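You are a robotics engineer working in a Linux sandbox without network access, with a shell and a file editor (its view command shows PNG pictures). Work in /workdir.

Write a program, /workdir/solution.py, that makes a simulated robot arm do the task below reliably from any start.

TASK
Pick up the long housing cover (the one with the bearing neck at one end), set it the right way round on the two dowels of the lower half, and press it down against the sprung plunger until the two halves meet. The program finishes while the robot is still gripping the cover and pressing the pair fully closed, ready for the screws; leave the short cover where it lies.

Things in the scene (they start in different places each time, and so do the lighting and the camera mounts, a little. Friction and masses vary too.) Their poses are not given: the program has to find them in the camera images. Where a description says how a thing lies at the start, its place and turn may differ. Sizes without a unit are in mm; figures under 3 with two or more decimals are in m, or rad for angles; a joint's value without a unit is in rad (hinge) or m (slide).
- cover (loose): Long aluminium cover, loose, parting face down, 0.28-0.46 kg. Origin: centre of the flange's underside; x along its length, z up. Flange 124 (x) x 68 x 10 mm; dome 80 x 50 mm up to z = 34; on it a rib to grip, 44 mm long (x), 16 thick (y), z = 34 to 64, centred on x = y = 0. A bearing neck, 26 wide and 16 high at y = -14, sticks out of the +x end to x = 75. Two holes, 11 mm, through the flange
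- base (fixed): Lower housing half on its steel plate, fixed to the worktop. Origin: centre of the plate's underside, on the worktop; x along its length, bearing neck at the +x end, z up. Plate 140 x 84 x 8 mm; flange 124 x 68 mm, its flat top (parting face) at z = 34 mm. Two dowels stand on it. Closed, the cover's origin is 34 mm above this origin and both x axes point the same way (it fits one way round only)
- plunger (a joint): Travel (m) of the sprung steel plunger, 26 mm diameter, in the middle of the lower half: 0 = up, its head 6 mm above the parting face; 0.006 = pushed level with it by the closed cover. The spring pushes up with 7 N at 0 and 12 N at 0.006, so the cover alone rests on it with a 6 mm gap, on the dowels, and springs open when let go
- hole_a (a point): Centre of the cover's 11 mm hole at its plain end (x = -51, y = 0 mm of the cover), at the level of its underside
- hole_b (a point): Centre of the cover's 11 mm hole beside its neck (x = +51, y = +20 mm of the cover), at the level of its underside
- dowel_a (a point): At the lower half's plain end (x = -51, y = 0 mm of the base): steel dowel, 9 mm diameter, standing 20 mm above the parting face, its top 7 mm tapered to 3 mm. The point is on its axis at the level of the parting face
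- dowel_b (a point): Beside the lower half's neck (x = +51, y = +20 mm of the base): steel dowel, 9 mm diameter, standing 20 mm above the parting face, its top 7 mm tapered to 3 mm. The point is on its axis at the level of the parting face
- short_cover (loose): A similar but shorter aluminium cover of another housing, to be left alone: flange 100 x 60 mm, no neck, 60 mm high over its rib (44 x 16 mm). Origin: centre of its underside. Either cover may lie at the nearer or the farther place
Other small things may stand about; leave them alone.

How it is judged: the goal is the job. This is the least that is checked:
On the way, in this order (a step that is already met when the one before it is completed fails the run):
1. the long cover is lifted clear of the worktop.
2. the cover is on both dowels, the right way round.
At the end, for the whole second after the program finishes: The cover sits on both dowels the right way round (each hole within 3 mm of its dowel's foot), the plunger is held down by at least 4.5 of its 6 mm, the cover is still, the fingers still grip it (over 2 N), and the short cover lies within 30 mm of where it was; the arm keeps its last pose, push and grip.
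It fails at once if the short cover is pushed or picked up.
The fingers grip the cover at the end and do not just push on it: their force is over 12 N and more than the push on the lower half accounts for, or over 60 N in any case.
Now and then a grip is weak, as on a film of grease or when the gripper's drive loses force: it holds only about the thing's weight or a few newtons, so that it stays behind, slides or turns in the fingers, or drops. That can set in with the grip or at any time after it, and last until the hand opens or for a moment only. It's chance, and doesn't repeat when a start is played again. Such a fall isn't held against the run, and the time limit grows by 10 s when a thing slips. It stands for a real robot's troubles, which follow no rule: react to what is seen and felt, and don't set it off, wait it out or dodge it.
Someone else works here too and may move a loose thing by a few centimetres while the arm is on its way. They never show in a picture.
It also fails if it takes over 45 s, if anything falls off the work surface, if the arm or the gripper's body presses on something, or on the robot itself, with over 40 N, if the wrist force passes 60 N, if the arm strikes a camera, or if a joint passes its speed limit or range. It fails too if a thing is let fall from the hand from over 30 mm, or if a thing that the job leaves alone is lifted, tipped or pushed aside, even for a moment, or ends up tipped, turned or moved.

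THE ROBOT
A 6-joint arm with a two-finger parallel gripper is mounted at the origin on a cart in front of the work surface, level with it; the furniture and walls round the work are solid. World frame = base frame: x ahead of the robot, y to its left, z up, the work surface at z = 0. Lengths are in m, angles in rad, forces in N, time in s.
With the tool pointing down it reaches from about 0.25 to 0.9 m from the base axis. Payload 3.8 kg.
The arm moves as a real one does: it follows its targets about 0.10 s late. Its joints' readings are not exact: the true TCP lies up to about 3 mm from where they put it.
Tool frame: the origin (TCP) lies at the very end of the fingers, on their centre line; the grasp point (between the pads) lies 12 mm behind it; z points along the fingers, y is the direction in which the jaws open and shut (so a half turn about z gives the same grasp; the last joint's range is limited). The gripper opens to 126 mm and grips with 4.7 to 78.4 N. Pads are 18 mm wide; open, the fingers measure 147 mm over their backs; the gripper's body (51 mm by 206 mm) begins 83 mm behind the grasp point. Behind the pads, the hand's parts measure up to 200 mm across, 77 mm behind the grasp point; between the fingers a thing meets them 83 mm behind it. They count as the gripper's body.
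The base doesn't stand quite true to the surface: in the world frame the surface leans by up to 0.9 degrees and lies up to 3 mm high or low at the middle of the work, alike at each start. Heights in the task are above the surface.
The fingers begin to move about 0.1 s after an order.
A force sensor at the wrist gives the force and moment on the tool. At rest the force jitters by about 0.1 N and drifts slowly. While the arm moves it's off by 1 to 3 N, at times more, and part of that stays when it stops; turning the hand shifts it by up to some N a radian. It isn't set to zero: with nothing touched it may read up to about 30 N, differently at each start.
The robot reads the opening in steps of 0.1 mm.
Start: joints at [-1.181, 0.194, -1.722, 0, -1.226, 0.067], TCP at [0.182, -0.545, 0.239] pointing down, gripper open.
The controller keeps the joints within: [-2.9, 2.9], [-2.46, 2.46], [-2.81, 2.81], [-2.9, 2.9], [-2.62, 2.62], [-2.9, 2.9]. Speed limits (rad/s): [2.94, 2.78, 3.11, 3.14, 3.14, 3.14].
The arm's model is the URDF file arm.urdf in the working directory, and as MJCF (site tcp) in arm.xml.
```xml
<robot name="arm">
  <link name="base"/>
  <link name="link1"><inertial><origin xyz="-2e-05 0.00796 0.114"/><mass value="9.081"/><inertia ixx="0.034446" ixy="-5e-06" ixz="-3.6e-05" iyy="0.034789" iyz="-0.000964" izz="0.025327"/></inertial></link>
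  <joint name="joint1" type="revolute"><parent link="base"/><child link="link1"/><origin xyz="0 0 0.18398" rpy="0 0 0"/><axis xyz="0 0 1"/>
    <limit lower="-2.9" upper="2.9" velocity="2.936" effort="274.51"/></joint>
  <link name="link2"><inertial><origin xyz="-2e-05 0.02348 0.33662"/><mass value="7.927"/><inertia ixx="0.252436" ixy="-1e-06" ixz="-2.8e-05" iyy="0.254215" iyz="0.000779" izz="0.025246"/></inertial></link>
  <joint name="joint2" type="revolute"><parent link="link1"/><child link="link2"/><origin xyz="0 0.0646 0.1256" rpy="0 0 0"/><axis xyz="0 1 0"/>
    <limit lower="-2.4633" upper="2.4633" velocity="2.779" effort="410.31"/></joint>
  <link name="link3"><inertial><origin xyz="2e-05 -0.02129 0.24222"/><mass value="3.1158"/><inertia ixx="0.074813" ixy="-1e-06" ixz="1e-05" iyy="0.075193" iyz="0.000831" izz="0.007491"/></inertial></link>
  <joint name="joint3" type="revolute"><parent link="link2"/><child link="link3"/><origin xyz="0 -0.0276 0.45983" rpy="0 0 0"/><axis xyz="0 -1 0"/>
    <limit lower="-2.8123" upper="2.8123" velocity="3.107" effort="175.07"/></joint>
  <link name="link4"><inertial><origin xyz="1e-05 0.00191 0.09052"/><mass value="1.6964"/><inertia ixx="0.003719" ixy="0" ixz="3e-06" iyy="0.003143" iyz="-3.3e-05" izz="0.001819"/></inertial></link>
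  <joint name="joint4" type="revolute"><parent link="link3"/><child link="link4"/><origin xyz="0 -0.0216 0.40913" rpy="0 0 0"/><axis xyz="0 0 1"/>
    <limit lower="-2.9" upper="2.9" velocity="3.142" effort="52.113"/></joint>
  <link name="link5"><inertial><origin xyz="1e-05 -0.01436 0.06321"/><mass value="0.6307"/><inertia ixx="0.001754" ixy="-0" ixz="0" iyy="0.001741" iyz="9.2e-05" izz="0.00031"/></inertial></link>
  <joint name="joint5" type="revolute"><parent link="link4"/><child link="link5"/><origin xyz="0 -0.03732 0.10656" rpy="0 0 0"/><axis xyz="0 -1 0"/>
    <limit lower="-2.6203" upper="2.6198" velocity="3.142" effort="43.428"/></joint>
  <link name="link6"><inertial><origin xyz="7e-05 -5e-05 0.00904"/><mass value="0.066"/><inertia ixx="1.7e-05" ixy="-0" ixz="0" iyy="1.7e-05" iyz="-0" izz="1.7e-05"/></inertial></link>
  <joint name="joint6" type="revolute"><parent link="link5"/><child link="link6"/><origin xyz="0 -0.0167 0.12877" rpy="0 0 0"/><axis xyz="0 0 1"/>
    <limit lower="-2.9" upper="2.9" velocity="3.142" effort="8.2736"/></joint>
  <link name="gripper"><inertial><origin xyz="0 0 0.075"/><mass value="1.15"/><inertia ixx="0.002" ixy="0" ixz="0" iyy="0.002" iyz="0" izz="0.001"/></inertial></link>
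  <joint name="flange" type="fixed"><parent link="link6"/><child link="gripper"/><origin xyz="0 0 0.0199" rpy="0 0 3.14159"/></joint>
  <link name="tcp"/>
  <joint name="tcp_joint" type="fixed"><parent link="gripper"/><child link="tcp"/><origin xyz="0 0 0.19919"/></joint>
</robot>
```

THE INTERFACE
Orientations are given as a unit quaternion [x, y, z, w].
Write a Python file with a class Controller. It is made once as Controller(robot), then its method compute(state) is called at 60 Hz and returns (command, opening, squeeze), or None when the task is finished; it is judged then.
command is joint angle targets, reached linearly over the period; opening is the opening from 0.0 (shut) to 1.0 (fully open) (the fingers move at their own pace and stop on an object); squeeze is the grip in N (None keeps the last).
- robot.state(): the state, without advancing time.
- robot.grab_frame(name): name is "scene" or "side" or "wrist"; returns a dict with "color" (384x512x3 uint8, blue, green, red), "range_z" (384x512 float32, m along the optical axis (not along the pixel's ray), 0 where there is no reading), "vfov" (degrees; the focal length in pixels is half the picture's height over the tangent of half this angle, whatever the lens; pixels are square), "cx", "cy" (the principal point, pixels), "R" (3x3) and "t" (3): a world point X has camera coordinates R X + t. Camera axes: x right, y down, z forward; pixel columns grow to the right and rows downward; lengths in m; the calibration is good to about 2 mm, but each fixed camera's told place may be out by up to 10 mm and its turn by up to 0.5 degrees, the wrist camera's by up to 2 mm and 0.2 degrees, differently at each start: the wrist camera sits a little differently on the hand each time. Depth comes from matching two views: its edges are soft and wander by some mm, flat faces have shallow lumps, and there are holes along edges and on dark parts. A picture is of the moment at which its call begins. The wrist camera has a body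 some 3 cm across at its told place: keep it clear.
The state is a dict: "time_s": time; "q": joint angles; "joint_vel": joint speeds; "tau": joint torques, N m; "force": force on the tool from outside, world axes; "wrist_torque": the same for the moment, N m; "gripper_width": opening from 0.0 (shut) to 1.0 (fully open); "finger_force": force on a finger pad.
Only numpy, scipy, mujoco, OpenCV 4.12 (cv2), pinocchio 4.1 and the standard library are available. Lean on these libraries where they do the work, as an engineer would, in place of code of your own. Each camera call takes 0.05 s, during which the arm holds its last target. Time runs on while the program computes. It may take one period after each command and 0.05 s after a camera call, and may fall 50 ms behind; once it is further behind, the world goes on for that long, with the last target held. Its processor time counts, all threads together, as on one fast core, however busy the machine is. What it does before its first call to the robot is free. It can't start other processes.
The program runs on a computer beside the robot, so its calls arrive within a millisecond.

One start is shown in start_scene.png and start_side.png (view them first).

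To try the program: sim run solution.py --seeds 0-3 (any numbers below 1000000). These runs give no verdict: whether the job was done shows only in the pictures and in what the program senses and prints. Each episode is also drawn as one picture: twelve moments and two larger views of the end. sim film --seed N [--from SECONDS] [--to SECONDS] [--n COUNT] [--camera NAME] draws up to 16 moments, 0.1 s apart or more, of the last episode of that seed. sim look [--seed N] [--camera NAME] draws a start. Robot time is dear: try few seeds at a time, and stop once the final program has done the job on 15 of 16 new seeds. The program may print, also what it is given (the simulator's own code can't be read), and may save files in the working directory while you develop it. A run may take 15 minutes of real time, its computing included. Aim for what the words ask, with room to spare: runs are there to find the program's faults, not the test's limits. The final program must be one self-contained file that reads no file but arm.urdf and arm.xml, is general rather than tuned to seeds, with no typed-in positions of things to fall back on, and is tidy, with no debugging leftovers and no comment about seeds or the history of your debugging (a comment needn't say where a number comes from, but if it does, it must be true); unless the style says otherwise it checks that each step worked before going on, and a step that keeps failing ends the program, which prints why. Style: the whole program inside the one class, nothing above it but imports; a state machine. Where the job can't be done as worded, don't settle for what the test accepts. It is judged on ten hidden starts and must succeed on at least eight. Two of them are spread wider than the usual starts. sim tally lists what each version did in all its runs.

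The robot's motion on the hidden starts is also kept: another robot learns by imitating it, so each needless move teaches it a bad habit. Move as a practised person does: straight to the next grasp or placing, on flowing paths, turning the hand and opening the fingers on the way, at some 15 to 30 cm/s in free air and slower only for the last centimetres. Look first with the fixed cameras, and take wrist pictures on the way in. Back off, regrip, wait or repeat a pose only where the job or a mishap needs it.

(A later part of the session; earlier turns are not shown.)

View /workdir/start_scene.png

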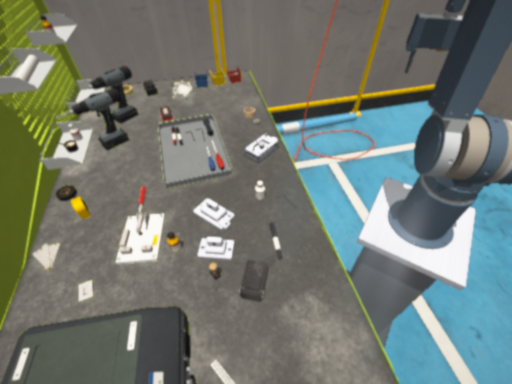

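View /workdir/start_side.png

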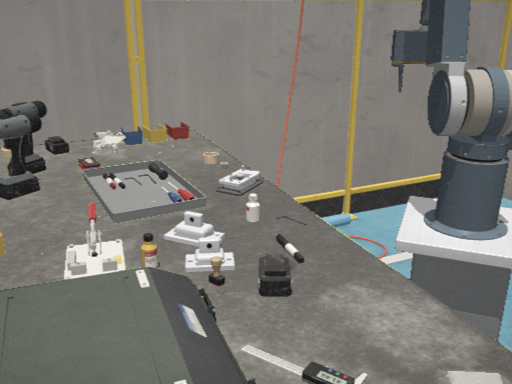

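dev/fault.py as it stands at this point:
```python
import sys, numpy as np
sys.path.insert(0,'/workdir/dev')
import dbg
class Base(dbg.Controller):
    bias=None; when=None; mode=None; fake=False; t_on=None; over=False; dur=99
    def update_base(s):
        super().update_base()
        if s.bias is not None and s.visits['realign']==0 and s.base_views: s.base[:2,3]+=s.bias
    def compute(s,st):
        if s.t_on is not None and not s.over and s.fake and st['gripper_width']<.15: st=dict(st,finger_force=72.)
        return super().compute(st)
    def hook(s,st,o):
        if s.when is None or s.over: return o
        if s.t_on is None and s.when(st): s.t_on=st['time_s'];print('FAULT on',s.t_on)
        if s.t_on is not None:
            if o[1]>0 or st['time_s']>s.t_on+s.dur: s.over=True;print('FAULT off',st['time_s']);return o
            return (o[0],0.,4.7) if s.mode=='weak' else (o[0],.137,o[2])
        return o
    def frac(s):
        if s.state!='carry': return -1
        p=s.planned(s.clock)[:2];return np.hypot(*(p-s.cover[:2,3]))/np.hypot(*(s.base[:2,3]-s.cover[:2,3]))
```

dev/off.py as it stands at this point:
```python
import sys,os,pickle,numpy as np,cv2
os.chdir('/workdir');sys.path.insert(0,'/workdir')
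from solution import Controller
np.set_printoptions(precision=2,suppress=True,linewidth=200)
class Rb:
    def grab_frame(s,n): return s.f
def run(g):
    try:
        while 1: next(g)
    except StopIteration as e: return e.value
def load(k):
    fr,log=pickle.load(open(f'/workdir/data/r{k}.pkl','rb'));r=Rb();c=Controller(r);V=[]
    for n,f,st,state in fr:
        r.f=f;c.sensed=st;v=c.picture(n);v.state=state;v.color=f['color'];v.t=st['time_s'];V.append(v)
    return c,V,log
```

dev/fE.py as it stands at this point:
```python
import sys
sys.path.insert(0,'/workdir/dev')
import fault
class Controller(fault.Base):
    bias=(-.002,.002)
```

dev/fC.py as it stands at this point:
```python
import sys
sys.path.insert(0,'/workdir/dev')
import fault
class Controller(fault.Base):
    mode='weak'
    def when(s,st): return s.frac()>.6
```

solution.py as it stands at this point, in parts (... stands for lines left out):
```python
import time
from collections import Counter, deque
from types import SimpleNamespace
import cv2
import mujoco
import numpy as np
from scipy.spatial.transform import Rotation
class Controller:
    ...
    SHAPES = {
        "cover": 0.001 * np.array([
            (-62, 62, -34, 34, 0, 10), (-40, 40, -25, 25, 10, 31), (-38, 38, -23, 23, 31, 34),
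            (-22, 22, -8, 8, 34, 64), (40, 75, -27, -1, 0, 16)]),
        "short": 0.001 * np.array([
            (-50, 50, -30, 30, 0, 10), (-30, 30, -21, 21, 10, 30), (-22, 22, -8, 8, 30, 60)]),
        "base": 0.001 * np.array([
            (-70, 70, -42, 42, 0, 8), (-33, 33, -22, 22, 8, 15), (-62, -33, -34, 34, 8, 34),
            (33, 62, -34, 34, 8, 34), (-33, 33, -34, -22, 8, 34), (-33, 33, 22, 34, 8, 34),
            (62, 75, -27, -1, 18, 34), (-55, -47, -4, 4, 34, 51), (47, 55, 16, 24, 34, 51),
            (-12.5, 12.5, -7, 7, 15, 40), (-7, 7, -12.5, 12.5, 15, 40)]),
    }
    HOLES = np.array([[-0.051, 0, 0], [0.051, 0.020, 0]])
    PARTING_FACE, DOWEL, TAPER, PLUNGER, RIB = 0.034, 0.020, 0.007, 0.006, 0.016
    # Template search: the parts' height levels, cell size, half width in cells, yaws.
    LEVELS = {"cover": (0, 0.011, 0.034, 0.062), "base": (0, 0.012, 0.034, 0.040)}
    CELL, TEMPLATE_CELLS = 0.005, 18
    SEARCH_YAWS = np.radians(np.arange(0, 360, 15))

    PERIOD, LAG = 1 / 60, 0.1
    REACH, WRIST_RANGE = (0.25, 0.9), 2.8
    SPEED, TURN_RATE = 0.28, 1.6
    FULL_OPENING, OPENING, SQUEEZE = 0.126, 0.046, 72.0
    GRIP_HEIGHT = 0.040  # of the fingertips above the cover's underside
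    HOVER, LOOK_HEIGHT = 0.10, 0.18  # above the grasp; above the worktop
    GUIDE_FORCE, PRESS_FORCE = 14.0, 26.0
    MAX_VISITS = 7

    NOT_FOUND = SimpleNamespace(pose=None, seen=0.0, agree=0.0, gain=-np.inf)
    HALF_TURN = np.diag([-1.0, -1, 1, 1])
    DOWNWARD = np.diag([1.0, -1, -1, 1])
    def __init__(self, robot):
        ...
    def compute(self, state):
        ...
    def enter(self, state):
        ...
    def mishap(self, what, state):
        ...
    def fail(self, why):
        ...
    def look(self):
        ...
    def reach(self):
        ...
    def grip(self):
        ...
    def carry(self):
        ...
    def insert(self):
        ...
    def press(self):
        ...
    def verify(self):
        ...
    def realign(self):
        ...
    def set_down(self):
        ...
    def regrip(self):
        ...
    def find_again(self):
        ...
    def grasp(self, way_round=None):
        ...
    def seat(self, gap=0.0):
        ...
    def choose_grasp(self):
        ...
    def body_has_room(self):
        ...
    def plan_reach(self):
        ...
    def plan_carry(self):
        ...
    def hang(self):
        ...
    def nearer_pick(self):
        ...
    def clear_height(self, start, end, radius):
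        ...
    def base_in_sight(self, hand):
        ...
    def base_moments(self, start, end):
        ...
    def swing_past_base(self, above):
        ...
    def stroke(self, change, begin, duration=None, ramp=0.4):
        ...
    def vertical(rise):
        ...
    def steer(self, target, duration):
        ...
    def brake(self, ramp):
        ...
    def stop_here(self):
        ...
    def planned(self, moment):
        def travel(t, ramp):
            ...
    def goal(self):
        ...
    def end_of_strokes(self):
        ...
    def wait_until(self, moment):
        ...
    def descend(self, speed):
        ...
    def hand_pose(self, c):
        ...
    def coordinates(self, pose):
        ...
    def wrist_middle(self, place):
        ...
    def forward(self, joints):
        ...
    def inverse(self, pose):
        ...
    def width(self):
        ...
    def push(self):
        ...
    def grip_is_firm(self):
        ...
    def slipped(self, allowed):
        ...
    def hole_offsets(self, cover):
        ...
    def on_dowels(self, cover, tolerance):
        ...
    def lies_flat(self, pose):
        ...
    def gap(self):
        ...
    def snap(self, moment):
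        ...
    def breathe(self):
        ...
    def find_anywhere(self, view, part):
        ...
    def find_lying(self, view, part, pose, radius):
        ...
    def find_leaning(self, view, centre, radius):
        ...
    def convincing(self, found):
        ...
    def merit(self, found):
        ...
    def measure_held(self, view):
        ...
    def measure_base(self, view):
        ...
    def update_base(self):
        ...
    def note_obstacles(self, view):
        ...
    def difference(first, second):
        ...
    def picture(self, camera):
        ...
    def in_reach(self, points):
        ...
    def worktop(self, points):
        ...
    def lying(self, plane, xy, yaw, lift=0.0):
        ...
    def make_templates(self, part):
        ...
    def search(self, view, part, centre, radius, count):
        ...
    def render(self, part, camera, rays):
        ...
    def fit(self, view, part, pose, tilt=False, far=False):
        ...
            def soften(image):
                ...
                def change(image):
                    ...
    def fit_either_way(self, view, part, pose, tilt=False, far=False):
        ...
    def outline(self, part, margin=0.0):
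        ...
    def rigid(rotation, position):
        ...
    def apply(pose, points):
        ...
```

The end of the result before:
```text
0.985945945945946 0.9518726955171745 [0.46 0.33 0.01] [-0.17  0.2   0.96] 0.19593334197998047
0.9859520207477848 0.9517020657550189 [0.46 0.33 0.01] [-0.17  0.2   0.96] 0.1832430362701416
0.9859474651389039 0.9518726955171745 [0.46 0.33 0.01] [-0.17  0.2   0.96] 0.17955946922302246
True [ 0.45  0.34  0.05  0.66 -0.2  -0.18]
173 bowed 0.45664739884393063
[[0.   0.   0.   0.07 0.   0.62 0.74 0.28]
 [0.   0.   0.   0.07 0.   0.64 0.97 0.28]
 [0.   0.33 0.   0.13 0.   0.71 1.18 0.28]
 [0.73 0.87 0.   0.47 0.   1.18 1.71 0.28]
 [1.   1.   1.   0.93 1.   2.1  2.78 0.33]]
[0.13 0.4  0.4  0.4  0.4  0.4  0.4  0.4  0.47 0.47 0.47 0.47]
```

```bash
cd /workdir; sed -i 's/SPEED, TURN_RATE = 0.28, 1.6/SPEED, TURN_RATE = 0.28, 1.5/' solution.py
mk(){ printf "import sys\nsys.path.insert(0,'/workdir/dev')\nimport fault\nclass Controller(fault.Base):\n    $2\n" > dev/f$1.py; }
mk A "mode='open';dur=.15;fake=True\n    def when(s,st): return s.frac()>.2"
mk G "mode='open';dur=.15;fake=True\n    def when(s,st): return s.frac()>.88"
mk H "mode='weak'\n    def when(s,st): return s.frac()>.05"
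mk B "mode='open';fake=True;dur=.45\n    def when(s,st): return s.state=='carry'"
for p in "A 9" "G 13" "H 14" "B 15" "C 11" "F 12"; do set -- $p; echo == $1; sim run dev/f$1.py --seeds $2 | grep -v -E ' (carry|reach) (cover|base)'; done
```

```text
== A
seed 9: ran (16.37 s)
  peaks (forces smoothed over 0.04 s; joint_speed as a share of its limit): {'wrist_N': 25.81, 'joint_speed': 0.44}; upsets: ['cover was moved 22 mm at 4.3 s']
  printed:
    4.8 s, reach: the cover is 20 mm from where it was seen; going to reach
    FAULT on 7.1333
    FAULT off 7.3
    7.3 s, carry: the grip has weakened; going to set_down
    7.5 s, set_down: the cover has left the fingers; going to find_again
      8.15 find_again cover [465.6 319.2  11.4] yaw 43.6 s0.99 a0.73 hyaw 15 inhand [ 29.1 -26.2 165.9] [ -0.4   0.3 -27.4]
      8.32 find_again cover [466.9 320.7  11.6] yaw -135.3 s0.99 a0.69 hyaw 15 inhand [ 30.8 -27.3 165.7] [-0.4  0.3 28.4]
      8.38 find_again cover [465.6 319.3  12.1] yaw 44.1 s0.99 a0.74 hyaw 15 inhand [ 29.2 -26.3 165.2] [ -0.4   0.3 -27.9]
      8.57 find_again cover [465.2 318.9  11.3] yaw 43.6 s0.99 a0.98 hyaw 15 inhand [ 28.7 -26.  166. ] [ -7.5   3.9 -27.2]
      8.62 find_again cover [466.6 319.3  10.8] yaw -136.2 s0.99 a0.90 hyaw 15 inhand [ 30.1 -26.  166.5] [-10.5   3.4  27.2]
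      15.07 verify cover [555.6  82.9  37. ] yaw -80.4 s0.75 a0.98 hyaw -81 inhand [-0.4  0.8 39.7] [-0.2 -0.4 -0.1]
    Closed: gap -0.1 mm, push 28 N, grip 72 N
    362011 look@0.00 reach@0.73 reach@4.77 grip@5.88 carry@6.17 set_down@7.32 find_again@7.48 reach@8.62 grip@10.13 carry@10.42 insert@12.95 press@13.93 verify@14.92 done@15.07
    final hole offsets  [0.1 0.8 0.2 0.1 0.7 0.2]
    max side 9.2 max z 28.3 final [-8.1  4.8 28.3] torque(Ncm) [ 67.5 146.6  -5.4] carry top 141
seed 9 drawn, picture: /workdir/pics/film_32_9.png
1 run
== G
seed 13: ran (17.8 s, 0.05 s of it while the program computed)
  peaks (forces smoothed over 0.04 s; joint_speed as a share of its limit): {'wrist_N': 6.55, 'joint_speed': 0.67}; upsets: ['cover was moved 32 mm at 3.7 s']
  printed:
    4.5 s, reach: the cover is 36 mm from where it was seen; going to reach
    FAULT on 7.8667
    FAULT off 8.0333
    8.2 s, carry: the cover has left the fingers; going to find_again
      9.00 find_again cover [624.3   4.9  24.9] yaw -98.4 s0.99 a0.47 hyaw 82 inhand [ 26.9   0.6 148.9] [-0.6 -1.   0.1]
      9.27 find_again cover [626.7 -19.1   3.6] yaw -82.8 s0.99 a0.38 hyaw 82 inhand [  3.5   6.6 170.2] [-14.3 -29.   15.4]
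      9.32 find_again cover [631.2 -18.3   2.7] yaw 98.1 s0.99 a0.36 hyaw 82 inhand [  4.9  11.  171. ] [-17.4 -37.  -16.1]
      9.47 find_again cover [620.7 -22.4  -6. ] yaw -10.5 s0.99 a0.40 hyaw 82 inhand [ -0.7   1.2 179.7] [-18.9  -1.2  57.3]
      9.52 find_again cover [620.4 -23.6  -7.4] yaw 170.9 s0.99 a0.39 hyaw 82 inhand [ -2.    1.1 181.1] [-15.9  -5.1 -57.1]
      9.68 find_again cover [623.4  22.1   5.7] yaw 92.4 s0.99 a0.51 hyaw 82 inhand [ 43.8  -2.8 168.2] [ 12.   16.3 -10.6]
      9.73 find_again cover [622.7  22.3   4.8] yaw -84.9 s0.99 a0.43 hyaw 82 inhand [ 43.8  -3.4 169.2] [14.5 25.6 13.3]
    9.7 s, find_again: the wrist camera does not see the cover upright; going to look
    10.9 s, look: the long cover, standing upright, is not seen by the fixed cameras; going to look
    12.0 s, look: the long cover, standing upright, is not seen by the fixed cameras; going to look
    13.2 s, look: the long cover, standing upright, is not seen by the fixed cameras; going to look
    14.2 s, look: the long cover, standing upright, is not seen by the fixed cameras; going to look
    15.3 s, look: the long cover, standing upright, is not seen by the fixed cameras; going to look
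    16.4 s, look: the long cover, standing upright, is not seen by the fixed cameras; going to look
    Giving up in look: step 'look' was tried 7 times without finishing the job
    623979 look@0.00 reach@0.77 reach@4.47 grip@5.75 carry@6.03 find_again@8.22 look@9.73 look@10.93 look@12.02 look@13.15 look@14.23 look@15.30 look@16.45
seed 13 drawn, picture: /workdir/pics/film_33_13.png
1 run
== H
seed 14: ran (14.12 s)
  peaks (forces smoothed over 0.04 s; joint_speed as a share of its limit): {'wrist_N': 28.3, 'joint_speed': 0.22}
  printed:
    FAULT on 6.0333
    6.0 s, carry: the grip has weakened; going to set_down
    FAULT off 7.2333
      7.70 regrip cover [505.8 243.2   3.8] yaw -38.6 s0.88 a0.97 hyaw -39 inhand [-0.3  0.3 41.2] [-0.1 -0.3 -0.3]
      12.82 verify cover [635.1 -35.2  37.5] yaw -77.4 s0.76 a0.97 hyaw -77 inhand [ 0.8  0.2 39.6] [-0.6 -0.3  0. ]
    Closed: gap -0.4 mm, push 32 N, grip 72 N
    545652 look@0.00 reach@0.78 grip@5.05 carry@5.33 set_down@6.05 regrip@7.23 grip@8.10 carry@8.38 insert@10.62 press@11.60 verify@12.68 done@12.82
    final hole offsets  [ 0.4  0.4 -0.   0.5  0.2 -0.1]
    max side 9.5 max z 31.6 final [-6.9  5.1 31.6] torque(Ncm) [ 75.3 159.3  -2.5] carry top 136
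seed 14 drawn, picture: /workdir/pics/film_34_14.png
1 run
== B
seed 15: ran (14.5 s, 0.07 s of it while the program computed)
  peaks (forces smoothed over 0.04 s; joint_speed as a share of its limit): {'wrist_N': 32.81, 'joint_speed': 0.71}
  printed:
    FAULT on 5.3667
    5.8 s, carry: the cover is slipping; going to set_down
    FAULT off 5.8333
    6.0 s, set_down: the cover has left the fingers; going to find_again
      6.63 find_again cover [379.5 344.3   3.9] yaw 92.3 s0.94 a0.98 hyaw -89 inhand [ -1.5   4.5 111.5] [0.7 0.7 1.6]
      13.13 verify cover [608.1 -20.2  38.1] yaw -105.8 s0.72 a0.97 hyaw 74 inhand [ 0.2 -2.4 39.9] [-0.3  0.   0.2]
    Closed: gap -0.3 mm, push 33 N, grip 72 N
    998899 look@0.00 reach@0.63 grip@5.08 carry@5.37 set_down@5.82 find_again@6.02 reach@6.63 grip@7.75 carry@8.03 insert@10.90 press@11.88 verify@12.98 done@13.13
    final hole offsets  [-0.6  0.1 -0.1 -0.6  0.1 -0.2]
    max side 16.1 max z 33.2 final [-6.8 14.6 33.3] torque(Ncm) [298.7 156.8  -0.9] carry top 127
seed 15 drawn, picture: /workdir/pics/film_35_15.png
1 run
== C
seed 11: ran (13.38 s)
  peaks (forces smoothed over 0.04 s; joint_speed as a share of its limit): {'wrist_N': 35.0, 'joint_speed': 0.4}
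  printed:
    FAULT on 7.2667
    9.3 s, press: the grip does not carry the push; going to regrip
    FAULT off 9.4667
      9.92 regrip cover [558.6  30.   42. ] yaw -106.3 s0.87 a0.98 hyaw -106 inhand [-0.5  0.5 41.2] [-0.3 -0.1  0.1]
      12.08 verify cover [560.2  30.6  35.9] yaw -106.0 s0.76 a0.98 hyaw -106 inhand [-0.6  0.2 41.3] [-0.2 -0.1  0. ]
    Closed: gap -0.4 mm, push 33 N, grip 72 N
    234877 look@0.00 reach@0.77 grip@5.53 carry@5.82 insert@8.32 press@9.30 regrip@9.30 grip@10.32 insert@10.60 press@10.60 verify@11.95 done@12.08
    final hole offsets  [-1.2  0.9 -0.2 -1.3  1.3  0.2]
    max side 8.9 max z 33.3 final [-8.9 -0.4 33.3] torque(Ncm) [  1.2 183.1  -2.4] carry top 134
seed 11 drawn, picture: /workdir/pics/film_36_11.png
1 run
== F
seed 12: ran (13.2 s)
  peaks (forces smoothed over 0.04 s; joint_speed as a share of its limit): {'wrist_N': 38.18, 'joint_speed': 0.3}
  printed:
    FAULT on 6.7
    9.2 s, press: the grip does not carry the push; going to regrip
    FAULT off 9.3167
      9.78 regrip cover [409.7 193.7  43.7] yaw -101.6 s0.80 a0.98 hyaw -101 inhand [-1.5 -3.5 36.5] [-0.1 -0.   0.5]
      11.90 verify cover [410.5 193.6  37.8] yaw -101.3 s0.76 a0.98 hyaw -101 inhand [ 0.9 -0.4 40.9] [-0.3 -0.3  0.2]
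    Closed: gap -0.6 mm, push 36 N, grip 72 N
    330883 look@0.00 reach@0.63 grip@4.88 carry@5.17 insert@6.70 press@7.68 regrip@9.17 grip@10.20 insert@10.48 press@10.48 verify@11.75 done@11.90
    final hole offsets  [ 0.3  1.2 -0.9  0.3  1.2 -0.6]
    max side 14.9 max z 35.8 final [-14.5   2.9  35.7] torque(Ncm) [ 41.2 274.6 -14.4] carry top 120
seed 12 drawn, picture: /workdir/pics/film_37_12.png
1 run
```

View /workdir/pics/film_33_13.png

```bash
cd /workdir/dev; python pl.py 998899 10.8 13.2
```

View /workdir/pics/a.png

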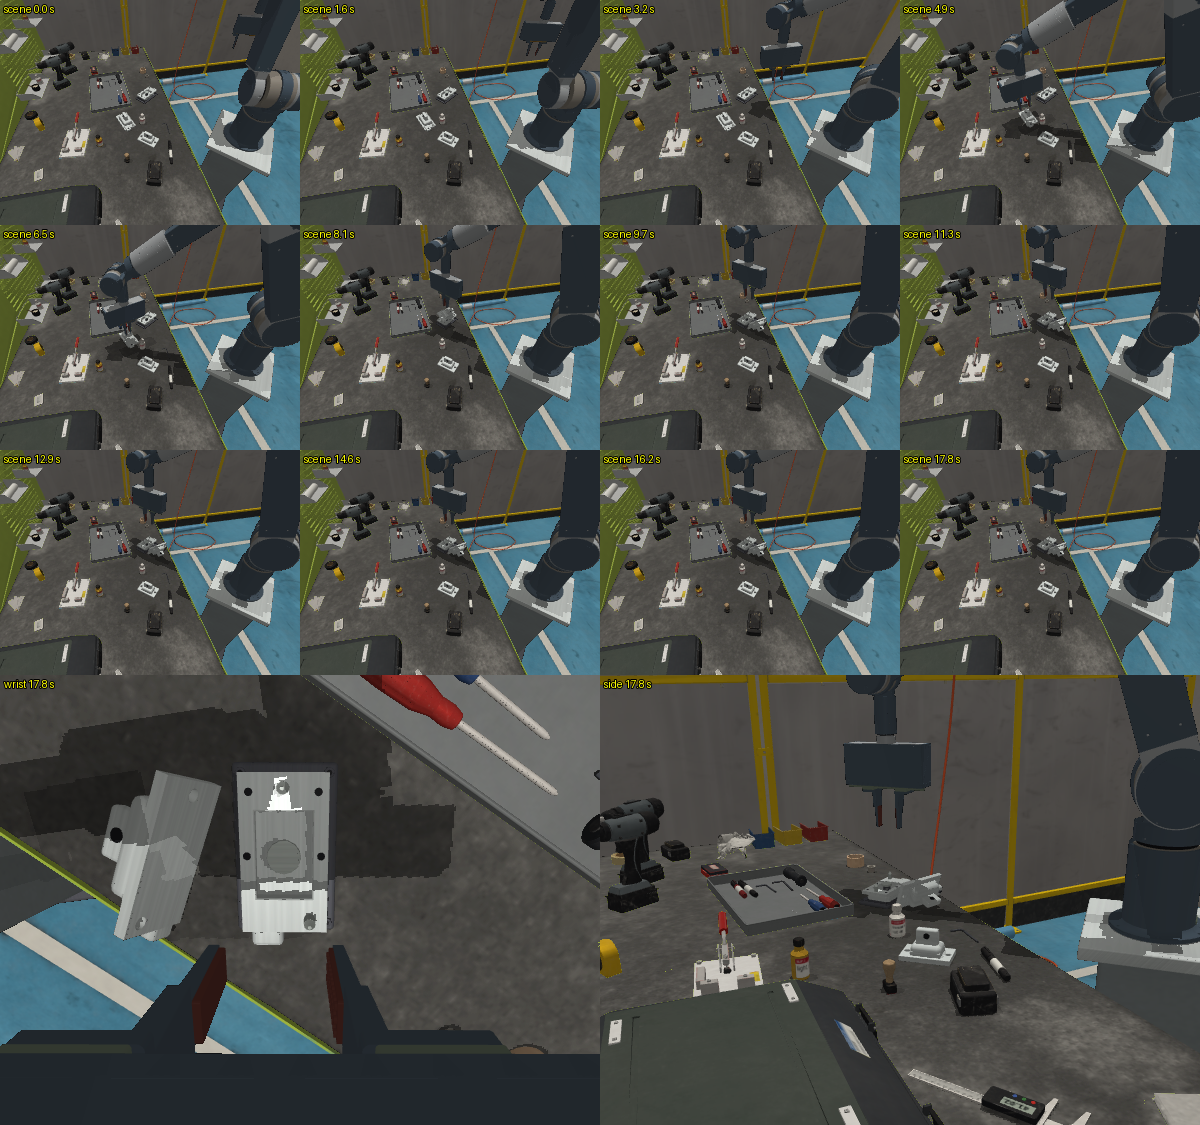

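```text
10.85 carry gap 32.74 [-1.14 -4.72 -7.61] [ 0.43 -0.14 -3.58] [ 0.22 -0.11  0.1 ] 72.0 15.6
10.90 insert gap 29.75 [-1.17 -4.25 -5.78] [-0.25  0.07 -0.39] [ 0.23 -0.08  0.11] 72.0 15.6
10.95 insert gap 27.02 [-0.56 -3.69 -4.23] [-0.55 -0.03  0.04] [ 0.22 -0.01  0.1 ] 72.0 15.6
11.00 insert gap 24.89 [-0.02 -3.13 -3.02] [-0.14  0.44  0.01] [ 0.21 -0.    0.11] 72.0 15.6
11.05 insert gap 23.34 [ 0.23 -2.63 -2.37] [-0.06 -0.01 -0.07] [ 0.19 -0.02  0.12] 72.0 15.6
11.10 insert gap 22.21 [ 0.25 -2.21 -2.13] [ 0.06 -0.36  0.29] [ 0.21 -0.02  0.09] 72.0 15.6
11.15 insert gap 21.41 [ 0.07 -1.45 -2.23] [ 0.16 -0.42  0.65] [ 0.16 -0.02  0.1 ] 72.0 15.6
11.20 insert gap 20.65 [-0.13 -0.96 -2.36] [ 0.46 -0.08  0.74] [ 0.21 -0.02  0.11] 72.0 15.6
11.25 insert gap 19.80 [-0.22 -0.7  -2.4 ] [ 0.33 -0.05  0.72] [ 0.22 -0.02  0.11] 72.0 15.6
11.30 insert gap 18.88 [-0.23 -0.5  -2.38] [ 0.26 -0.54  0.56] [ 0.21 -0.03  0.11] 72.0 15.6
11.35 insert gap 17.90 [-0.18 -0.36 -2.3 ] [ 0.27 -0.53  0.28] [ 0.22 -0.03  0.11] 72.0 15.6
11.40 insert gap 16.89 [-0.1  -0.26 -2.19] [ 0.52 -0.76  0.07] [ 0.22 -0.03  0.11] 72.0 15.6
11.45 insert gap 15.90 [-0.05 -0.18 -2.1 ] [ 0.41 -0.65  0.31] [ 0.21 -0.02  0.09] 72.0 15.6
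11.50 insert gap 14.92 [ 0.   -0.14 -2.03] [ 0.6  -0.32  0.43] [ 0.22 -0.02  0.1 ] 72.0 15.6
11.55 insert gap 13.99 [ 0.01 -0.11 -1.99] [0.4  0.1  0.65] [ 0.22 -0.03  0.11] 72.0 15.6
11.60 insert gap 13.06 [ 0.02 -0.07 -1.96] [ 0.4  -0.21  0.91] [ 0.23 -0.03  0.11] 72.0 15.6
11.65 insert gap 12.16 [-0.   -0.06 -1.96] [0.15 0.27 0.69] [ 0.33 -0.05  0.11] 72.0 15.6
11.70 insert gap 11.27 [-0.05 -0.04 -1.97] [0.44 0.31 0.68] [ 0.39 -0.06  0.11] 72.0 15.6
11.75 insert gap 10.37 [-0.07 -0.05 -1.97] [0.63 0.52 0.72] [ 0.43 -0.07  0.1 ] 72.0 15.6
11.80 insert gap 9.49 [-0.08 -0.04 -1.99] [0.95 0.57 0.56] [ 0.48 -0.07  0.1 ] 72.0 15.6
11.85 insert gap 8.58 [-0.08 -0.04 -1.98] [0.46 0.77 0.65] [ 0.52 -0.08  0.11] 72.0 15.6
11.90 press gap 7.68 [-0.08 -0.04 -1.98] [0.43 0.92 0.95] [ 0.56 -0.08  0.11] 72.0 15.6
11.95 press gap 6.77 [-0.07 -0.03 -1.97] [0.34 1.08 0.81] [ 0.6  -0.11  0.11] 72.0 15.6
12.00 press gap 5.89 [-0.09 -0.01 -1.98] [-0.22  1.64  5.58] [ 0.75 -0.09  0.12] 72.0 15.6
12.05 press gap 5.27 [-0.18 -0.01 -2.27] [-0.87  2.28  7.79] [0.82 0.15 0.12] 72.0 15.6
12.10 press gap 4.66 [-0.32  0.01 -2.53] [-1.32  2.59  8.87] [0.9  0.35 0.11] 72.0 15.6
12.15 press gap 3.89 [-0.38  0.03 -2.53] [-1.85  2.56  9.48] [0.96 0.44 0.11] 72.0 15.6
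12.20 press gap 3.02 [-0.39  0.06 -2.28] [-1.5   2.67 10.62] [1.03 0.42 0.11] 72.0 15.6
12.25 press gap 2.16 [-0.39  0.11 -1.91] [-1.37  3.13 10.86] [1.05 0.36 0.12] 72.0 15.6
12.30 press gap 1.46 [-0.41  0.15 -1.56] [-1.36  3.36 11.54] [1.08 0.33 0.11] 72.0 15.6
12.35 press gap 0.95 [-0.43  0.19 -1.32] [-1.46  3.66 12.02] [1.1  0.36 0.11] 72.0 15.6
12.40 press gap 0.60 [-0.46  0.24 -1.22] [-1.48  3.83 12.55] [1.12 0.39 0.11] 72.0 15.6
12.45 press gap 0.34 [-0.49  0.28 -1.22] [-1.61  4.18 12.53] [1.14 0.44 0.11] 72.0 15.6
12.50 press gap 0.15 [-0.51  0.34 -1.27] [-1.93  5.02 13.96] [1.35 0.51 0.11] 72.0 15.6
12.55 press gap 0.07 [-0.56  0.42 -1.44] [-2.65  6.97 16.94] [1.76 0.65 0.11] 72.0 15.6
12.60 press gap 0.03 [-0.64  0.56 -1.66] [-3.38  8.18 18.58] [1.99 0.81 0.12] 72.0 15.6
12.65 press gap 0.01 [-0.73  0.72 -1.88] [-3.99  9.15 20.02] [2.15 0.96 0.11] 72.0 15.6
12.70 press gap -0.03 [-0.84  0.92 -2.1 ] [-4.63 10.07 21.5 ] [2.34 1.11 0.1 ] 72.0 15.6
12.75 press gap -0.05 [-0.97  1.12 -2.33] [-5.36 10.87 22.99] [2.5  1.26 0.1 ] 72.0 15.6
12.80 press gap -0.09 [-1.1   1.36 -2.51] [-5.67 12.43 25.89] [2.77 1.3  0.1 ] 72.0 15.6
12.85 press gap -0.15 [-1.08  1.34 -2.45] [-6.26 14.05 31.3 ] [3.14 1.41 0.1 ] 72.0 15.6
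12.90 press gap -0.17 [-1.07  1.33 -2.43] [-6.73 14.56 33.17] [3.22 1.49 0.11] 72.0 15.6
12.95 press gap -0.16 [-1.08  1.33 -2.43] [-6.79 14.6  33.21] [3.22 1.5  0.1 ] 72.0 15.6
13.00 verify gap -0.16 [-1.09  1.33 -2.43] [-6.66 14.53 33.07] [3.21 1.49 0.1 ] 72.0 15.6
13.10 verify gap -0.17 [-1.07  1.33 -2.43] [-6.67 14.51 33.29] [3.22 1.49 0.09] 72.0 15.6
```

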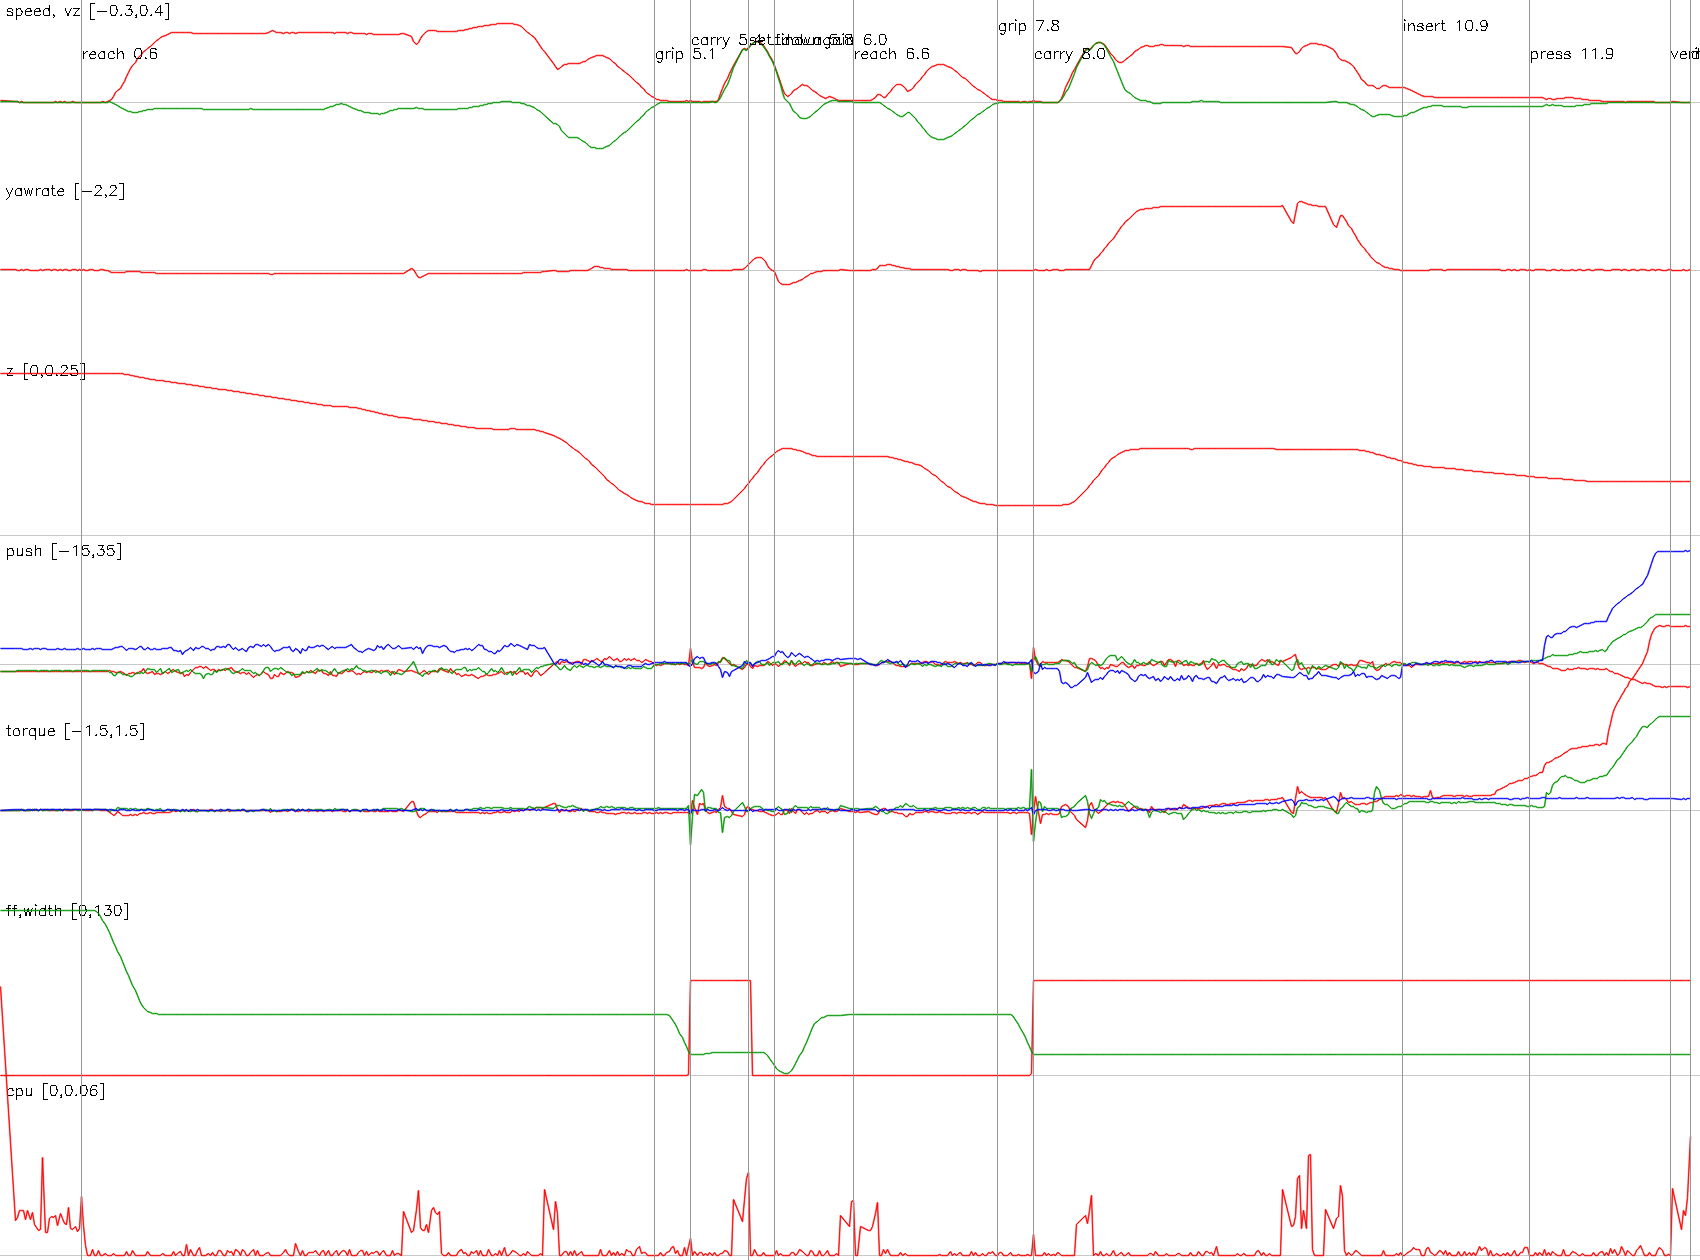

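```bash
cd /workdir/dev; python pl.py 193149 9.1 11 | awk 'NR%2==0'; python - <<'E'
from off import *
np.set_printoptions(precision=2)
for k,a,b in(('998899',11.5,13.1),('330883',10.5,11.9)):
  c,V,log=load(k);L=[l for l in log if a<l['time_s']<b];q0=L[0]['q'];c.joints=q0.copy()
  for l in L[::6]:
    qc=c.inverse(c.hand_pose(l['cmd']));print('%.2f'%l['time_s'],(l['q']-q0)*1e3,(qc-l['q'])*1e3,l['push'],l['tau']-L[0]['tau'])
E
```

```text
9.20 insert gap 19.50 [-0.2  -0.23 -2.39] [-0.59 -0.11  0.26] [-0.14  0.07 -0.  ] 72.0 15.6
9.30 insert gap 17.54 [-0.1  -0.05 -2.24] [-0.51  0.45  0.52] [-0.14  0.08  0.  ] 72.0 15.6
9.40 insert gap 15.59 [-0.13  0.12 -2.09] [ 0.53 -0.04  0.79] [-0.21 -0.11  0.02] 72.0 15.6
9.50 insert gap 13.91 [-0.59  0.18 -2.2 ] [0.55 0.35 1.46] [-0.3  -0.41  0.03] 72.0 15.6
9.60 insert gap 12.31 [-0.94  0.2  -2.4 ] [ 2.34 -0.91  1.37] [-0.6  -0.73  0.06] 72.0 15.6
9.70 insert gap 10.47 [-1.    0.15 -2.36] [ 3.42 -1.66  1.29] [-0.56 -1.03  0.12] 72.0 15.6
9.80 insert gap 8.60 [-0.87  0.13 -2.29] [ 4.75 -1.93  1.88] [-0.61 -1.23  0.14] 72.0 15.6
9.90 press gap 6.77 [-0.77  0.09 -2.27] [ 4.63 -1.84  1.46] [-0.64 -1.19  0.15] 72.0 15.6
10.00 press gap 5.26 [-0.83  0.03 -2.49] [ 2.57 -2.23  8.38] [-0.7  -0.7   0.14] 72.0 15.6
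10.10 press gap 3.70 [-0.87 -0.02 -2.32] [ 2.06 -1.71  9.73] [-0.62 -0.64  0.11] 72.0 15.6
10.20 press gap 2.20 [-0.84 -0.04 -1.76] [ 2.6  -1.81 11.  ] [-0.6  -0.69  0.13] 72.0 15.6
10.30 press gap 1.26 [-0.83 -0.07 -1.42] [ 2.32 -1.76 11.88] [-0.6  -0.59  0.12] 72.0 15.6
10.40 press gap 0.66 [-0.82 -0.1  -1.28] [ 1.92 -1.76 12.17] [-0.61 -0.5   0.12] 72.0 15.6
10.50 press gap 0.27 [-0.85 -0.14 -1.32] [ 2.01 -3.51 15.  ] [-0.91 -0.45  0.12] 72.0 15.6
10.60 press gap 0.15 [-0.94 -0.2  -1.48] [ 1.03 -0.97 21.12] [-0.36 -0.05  0.1 ] 72.0 15.6
10.70 press gap 0.12 [-0.96 -0.2  -1.6 ] [-0.28 -0.73 25.68] [-0.31  0.21  0.1 ] 72.0 15.6
10.80 press gap 0.11 [-0.96 -0.19 -1.68] [-0.52 -0.79 26.88] [-0.3   0.29  0.1 ] 72.0 15.6
10.90 press gap 0.11 [-0.95 -0.19 -1.74] [-1.   -0.79 28.16] [-0.3   0.37  0.11] 72.0 15.6
11.52 [0. 0. 0. 0. 0. 0.] [ 0.03  2.6  -1.09 -0.48  3.59 -0.09] [ 0.57 -0.4   0.54] [0. 0. 0. 0. 0. 0.]
11.62 [ 0.    2.37 -0.98 -0.14  3.3  -0.03] [ 0.05  2.53 -1.07 -0.32  3.55 -0.07] [ 0.39 -0.18  0.52] [ 0.12  0.02 -0.12 -0.01  0.01 -0.02]
11.72 [ 0.    4.7  -1.89 -0.14  6.67 -0.07] [ 0.07  2.51 -1.1  -0.3   3.43 -0.05] [ 0.45 -0.03  0.43] [ 0.24  0.16 -0.36 -0.11 -0.07 -0.  ]
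11.82 [ 0.01  7.01 -2.8  -0.15  9.94 -0.08] [ 0.08  2.52 -1.11 -0.27  3.41 -0.05] [0.88 0.69 0.58] [ 0.4   0.2  -0.5  -0.18 -0.08 -0.01]
11.92 [ 0.02  9.33 -3.74 -0.12 13.22 -0.12] [ 0.1   2.54 -1.08 -0.28  3.38 -0.02] [0.29 0.92 0.52] [ 0.58  0.19 -0.59 -0.25 -0.11 -0.  ]
12.02 [ 0.03 11.57 -4.49 -0.12 16.29 -0.15] [ 0.11  2.64 -1.23 -0.26  3.56 -0.01] [-0.58  1.99  7.95] [ 0.78  0.89 -1.19 -0.33  0.12  0.  ]
12.12 [ 0.04 13.51 -4.79 -0.1  18.65 -0.14] [ 0.17  2.96 -1.84 -0.27  4.35  0.03] [-1.75  2.58  8.84] [ 1.13  5.01 -3.44 -0.39  0.66 -0.  ]
12.22 [ 0.04 15.63 -5.76 -0.12 21.92 -0.13] [ 0.27  2.48 -1.59 -0.24  3.44  0.09] [-1.61  2.82 11.02] [ 1.72  4.28 -3.09 -0.45  0.64  0.01]
12.32 [ 0.03 17.48 -6.56 -0.11 24.63 -0.13] [ 0.41  1.59 -1.23 -0.23  2.14  0.2 ] [-1.46  3.43 11.87] [ 2.17  3.38 -3.38 -0.44  0.51  0.03]
12.42 [ 0.05 18.51 -6.89 -0.09 26.   -0.14] [ 0.54  1.15 -1.25 -0.25  1.71  0.36] [-1.46  3.68 12.54] [ 2.76  4.25 -3.88 -0.42  0.63  0.07]
12.52 [ 0.06 18.99 -7.11 -0.07 26.79 -0.14] [ 0.75  1.24 -1.41 -0.27  1.87  0.57] [-2.18  5.64 15.09] [ 3.46  5.74 -4.16 -0.43  0.84  0.12]
12.62 [ 0.11 19.18 -7.07 -0.01 26.94 -0.14] [ 1.18  1.49 -2.01 -0.33  2.71  1.04] [-3.53  8.53 19.16] [ 5.    8.5  -5.52 -0.43  1.33  0.2 ]
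12.72 [ 0.13 19.28 -7.06  0.01 27.11 -0.12] [ 1.81  1.71 -2.75 -0.35  3.61  1.67] [-4.84 10.31 22.07] [ 7.49  9.79 -7.14 -0.42  1.82  0.35]
12.82 [ 0.14 19.29 -7.24  0.07 27.49 -0.13] [ 2.47  1.85 -3.29 -0.4   4.09  2.35] [-5.79 13.25 27.72] [10.53 11.33 -7.34 -0.43  2.13  0.57]
12.92 [ 0.16 19.23 -7.44  0.08 27.78 -0.14] [ 2.45  1.9  -3.09 -0.41  3.8   2.35] [-6.79 14.47 33.17] [11.23 11.3  -8.46 -0.42  2.42  0.74]
13.07 [ 0.18 19.24 -7.43  0.08 27.79 -0.13] [ 2.43  1.9  -3.09 -0.41  3.8   2.34] [-6.71 14.55 33.14] [10.88 11.21 -8.45 -0.42  2.49  0.77]
10.52 [0. 0. 0. 0. 0. 0.] [-1.11  2.77 -1.05  0.31  2.42  0.31] [-0.6  -0.05  2.99] [0. 0. 0. 0. 0. 0.]
10.62 [-0.    1.41  0.11 -0.01  0.09  0.03] [-1.15  3.15 -3.01  0.72  7.41 -1.78] [1.15 0.64 3.31] [-1.76  4.36 -3.82  0.14  2.11 -0.04]
10.72 [-0.01  3.76  0.03 -0.01  0.72  0.05] [-1.27  0.42 -5.84  1.68 12.78 -6.81] [-0.29 -0.39  4.38] [ -4.    -2.81 -12.13   0.7    5.33  -0.93]
10.82 [ 0.01  4.52 -0.48  0.03  5.12 -4.49] [-1.37 -0.4  -7.59  2.28 12.88 -5.58] [-5.57 -2.77  5.75] [ -6.42  -3.24 -19.59   1.68   7.82  -1.07]
10.92 [ 0.    4.51 -3.68  0.04 10.88 -7.22] [-1.3   0.57 -5.42  2.34  9.32 -3.11] [-4.64 -1.83  5.83] [ -6.62   0.68 -15.18   2.12   6.86  -1.2 ]
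11.02 [ 0.01  4.51 -5.2   0.04 13.83 -7.89] [-1.25  1.3  -4.49  2.34  7.68 -2.38] [-4.56 -1.63  6.61] [ -6.31   6.22 -16.34   2.2    6.91  -1.23]
11.12 [ 0.01  5.03 -5.62  0.04 15.03 -7.96] [-1.18  1.35 -4.7   2.34  7.69 -2.24] [-4.63 -1.48  7.06] [ -6.04   1.59 -17.16   2.22   7.05  -1.23]
11.22 [ 0.    6.05 -6.04  0.04 16.47 -7.97] [-1.11  0.93 -4.88  2.35  7.45 -2.18] [-4.44 -1.67  7.22] [ -5.75   0.36 -17.44   2.24   6.9   -1.21]
11.32 [ 0.01  6.69 -6.52  0.05 17.81 -7.96] [-1.04  0.89 -4.99  2.34  7.3  -2.12] [-5.11 -0.46  8.93] [ -5.54   1.16 -17.7    2.23   6.84  -1.2 ]
11.42 [ 0.04  6.91 -6.49  0.1  17.97 -7.97] [-0.7   1.08 -5.85  2.29  8.37 -1.74] [-8.5   0.84 17.9 ] [ -4.56   4.54 -19.77   2.23   7.63  -1.16]
11.52 [ 0.04  6.96 -6.47  0.08 17.93 -7.97] [-0.22  1.31 -6.83  2.3   9.67 -1.28] [-9.44  0.96 20.6 ] [ -2.64   5.82 -22.05   2.22   8.4   -1.06]
11.62 [ 0.08  6.91 -6.8   0.13 18.39 -7.96] [ 0.01  1.4  -7.04  2.25  9.77 -1.01] [-13.74   2.49  33.3 ] [ -0.69   6.8  -22.28   2.22   8.69  -0.9 ]
11.72 [ 0.07  6.87 -6.88  0.12 18.48 -7.96] [ 0.02  1.44 -6.97  2.26  9.68 -1.01] [-14.44   2.91  35.75] [ -0.88   6.63 -23.14   2.22   8.94  -0.82]
11.87 [ 0.07  6.88 -6.87  0.12 18.48 -7.96] [ 0.02  1.43 -6.98  2.26  9.69 -1.01] [-14.47   2.91  35.67] [ -1.03   6.58 -23.14   2.22   8.99  -0.81]
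```

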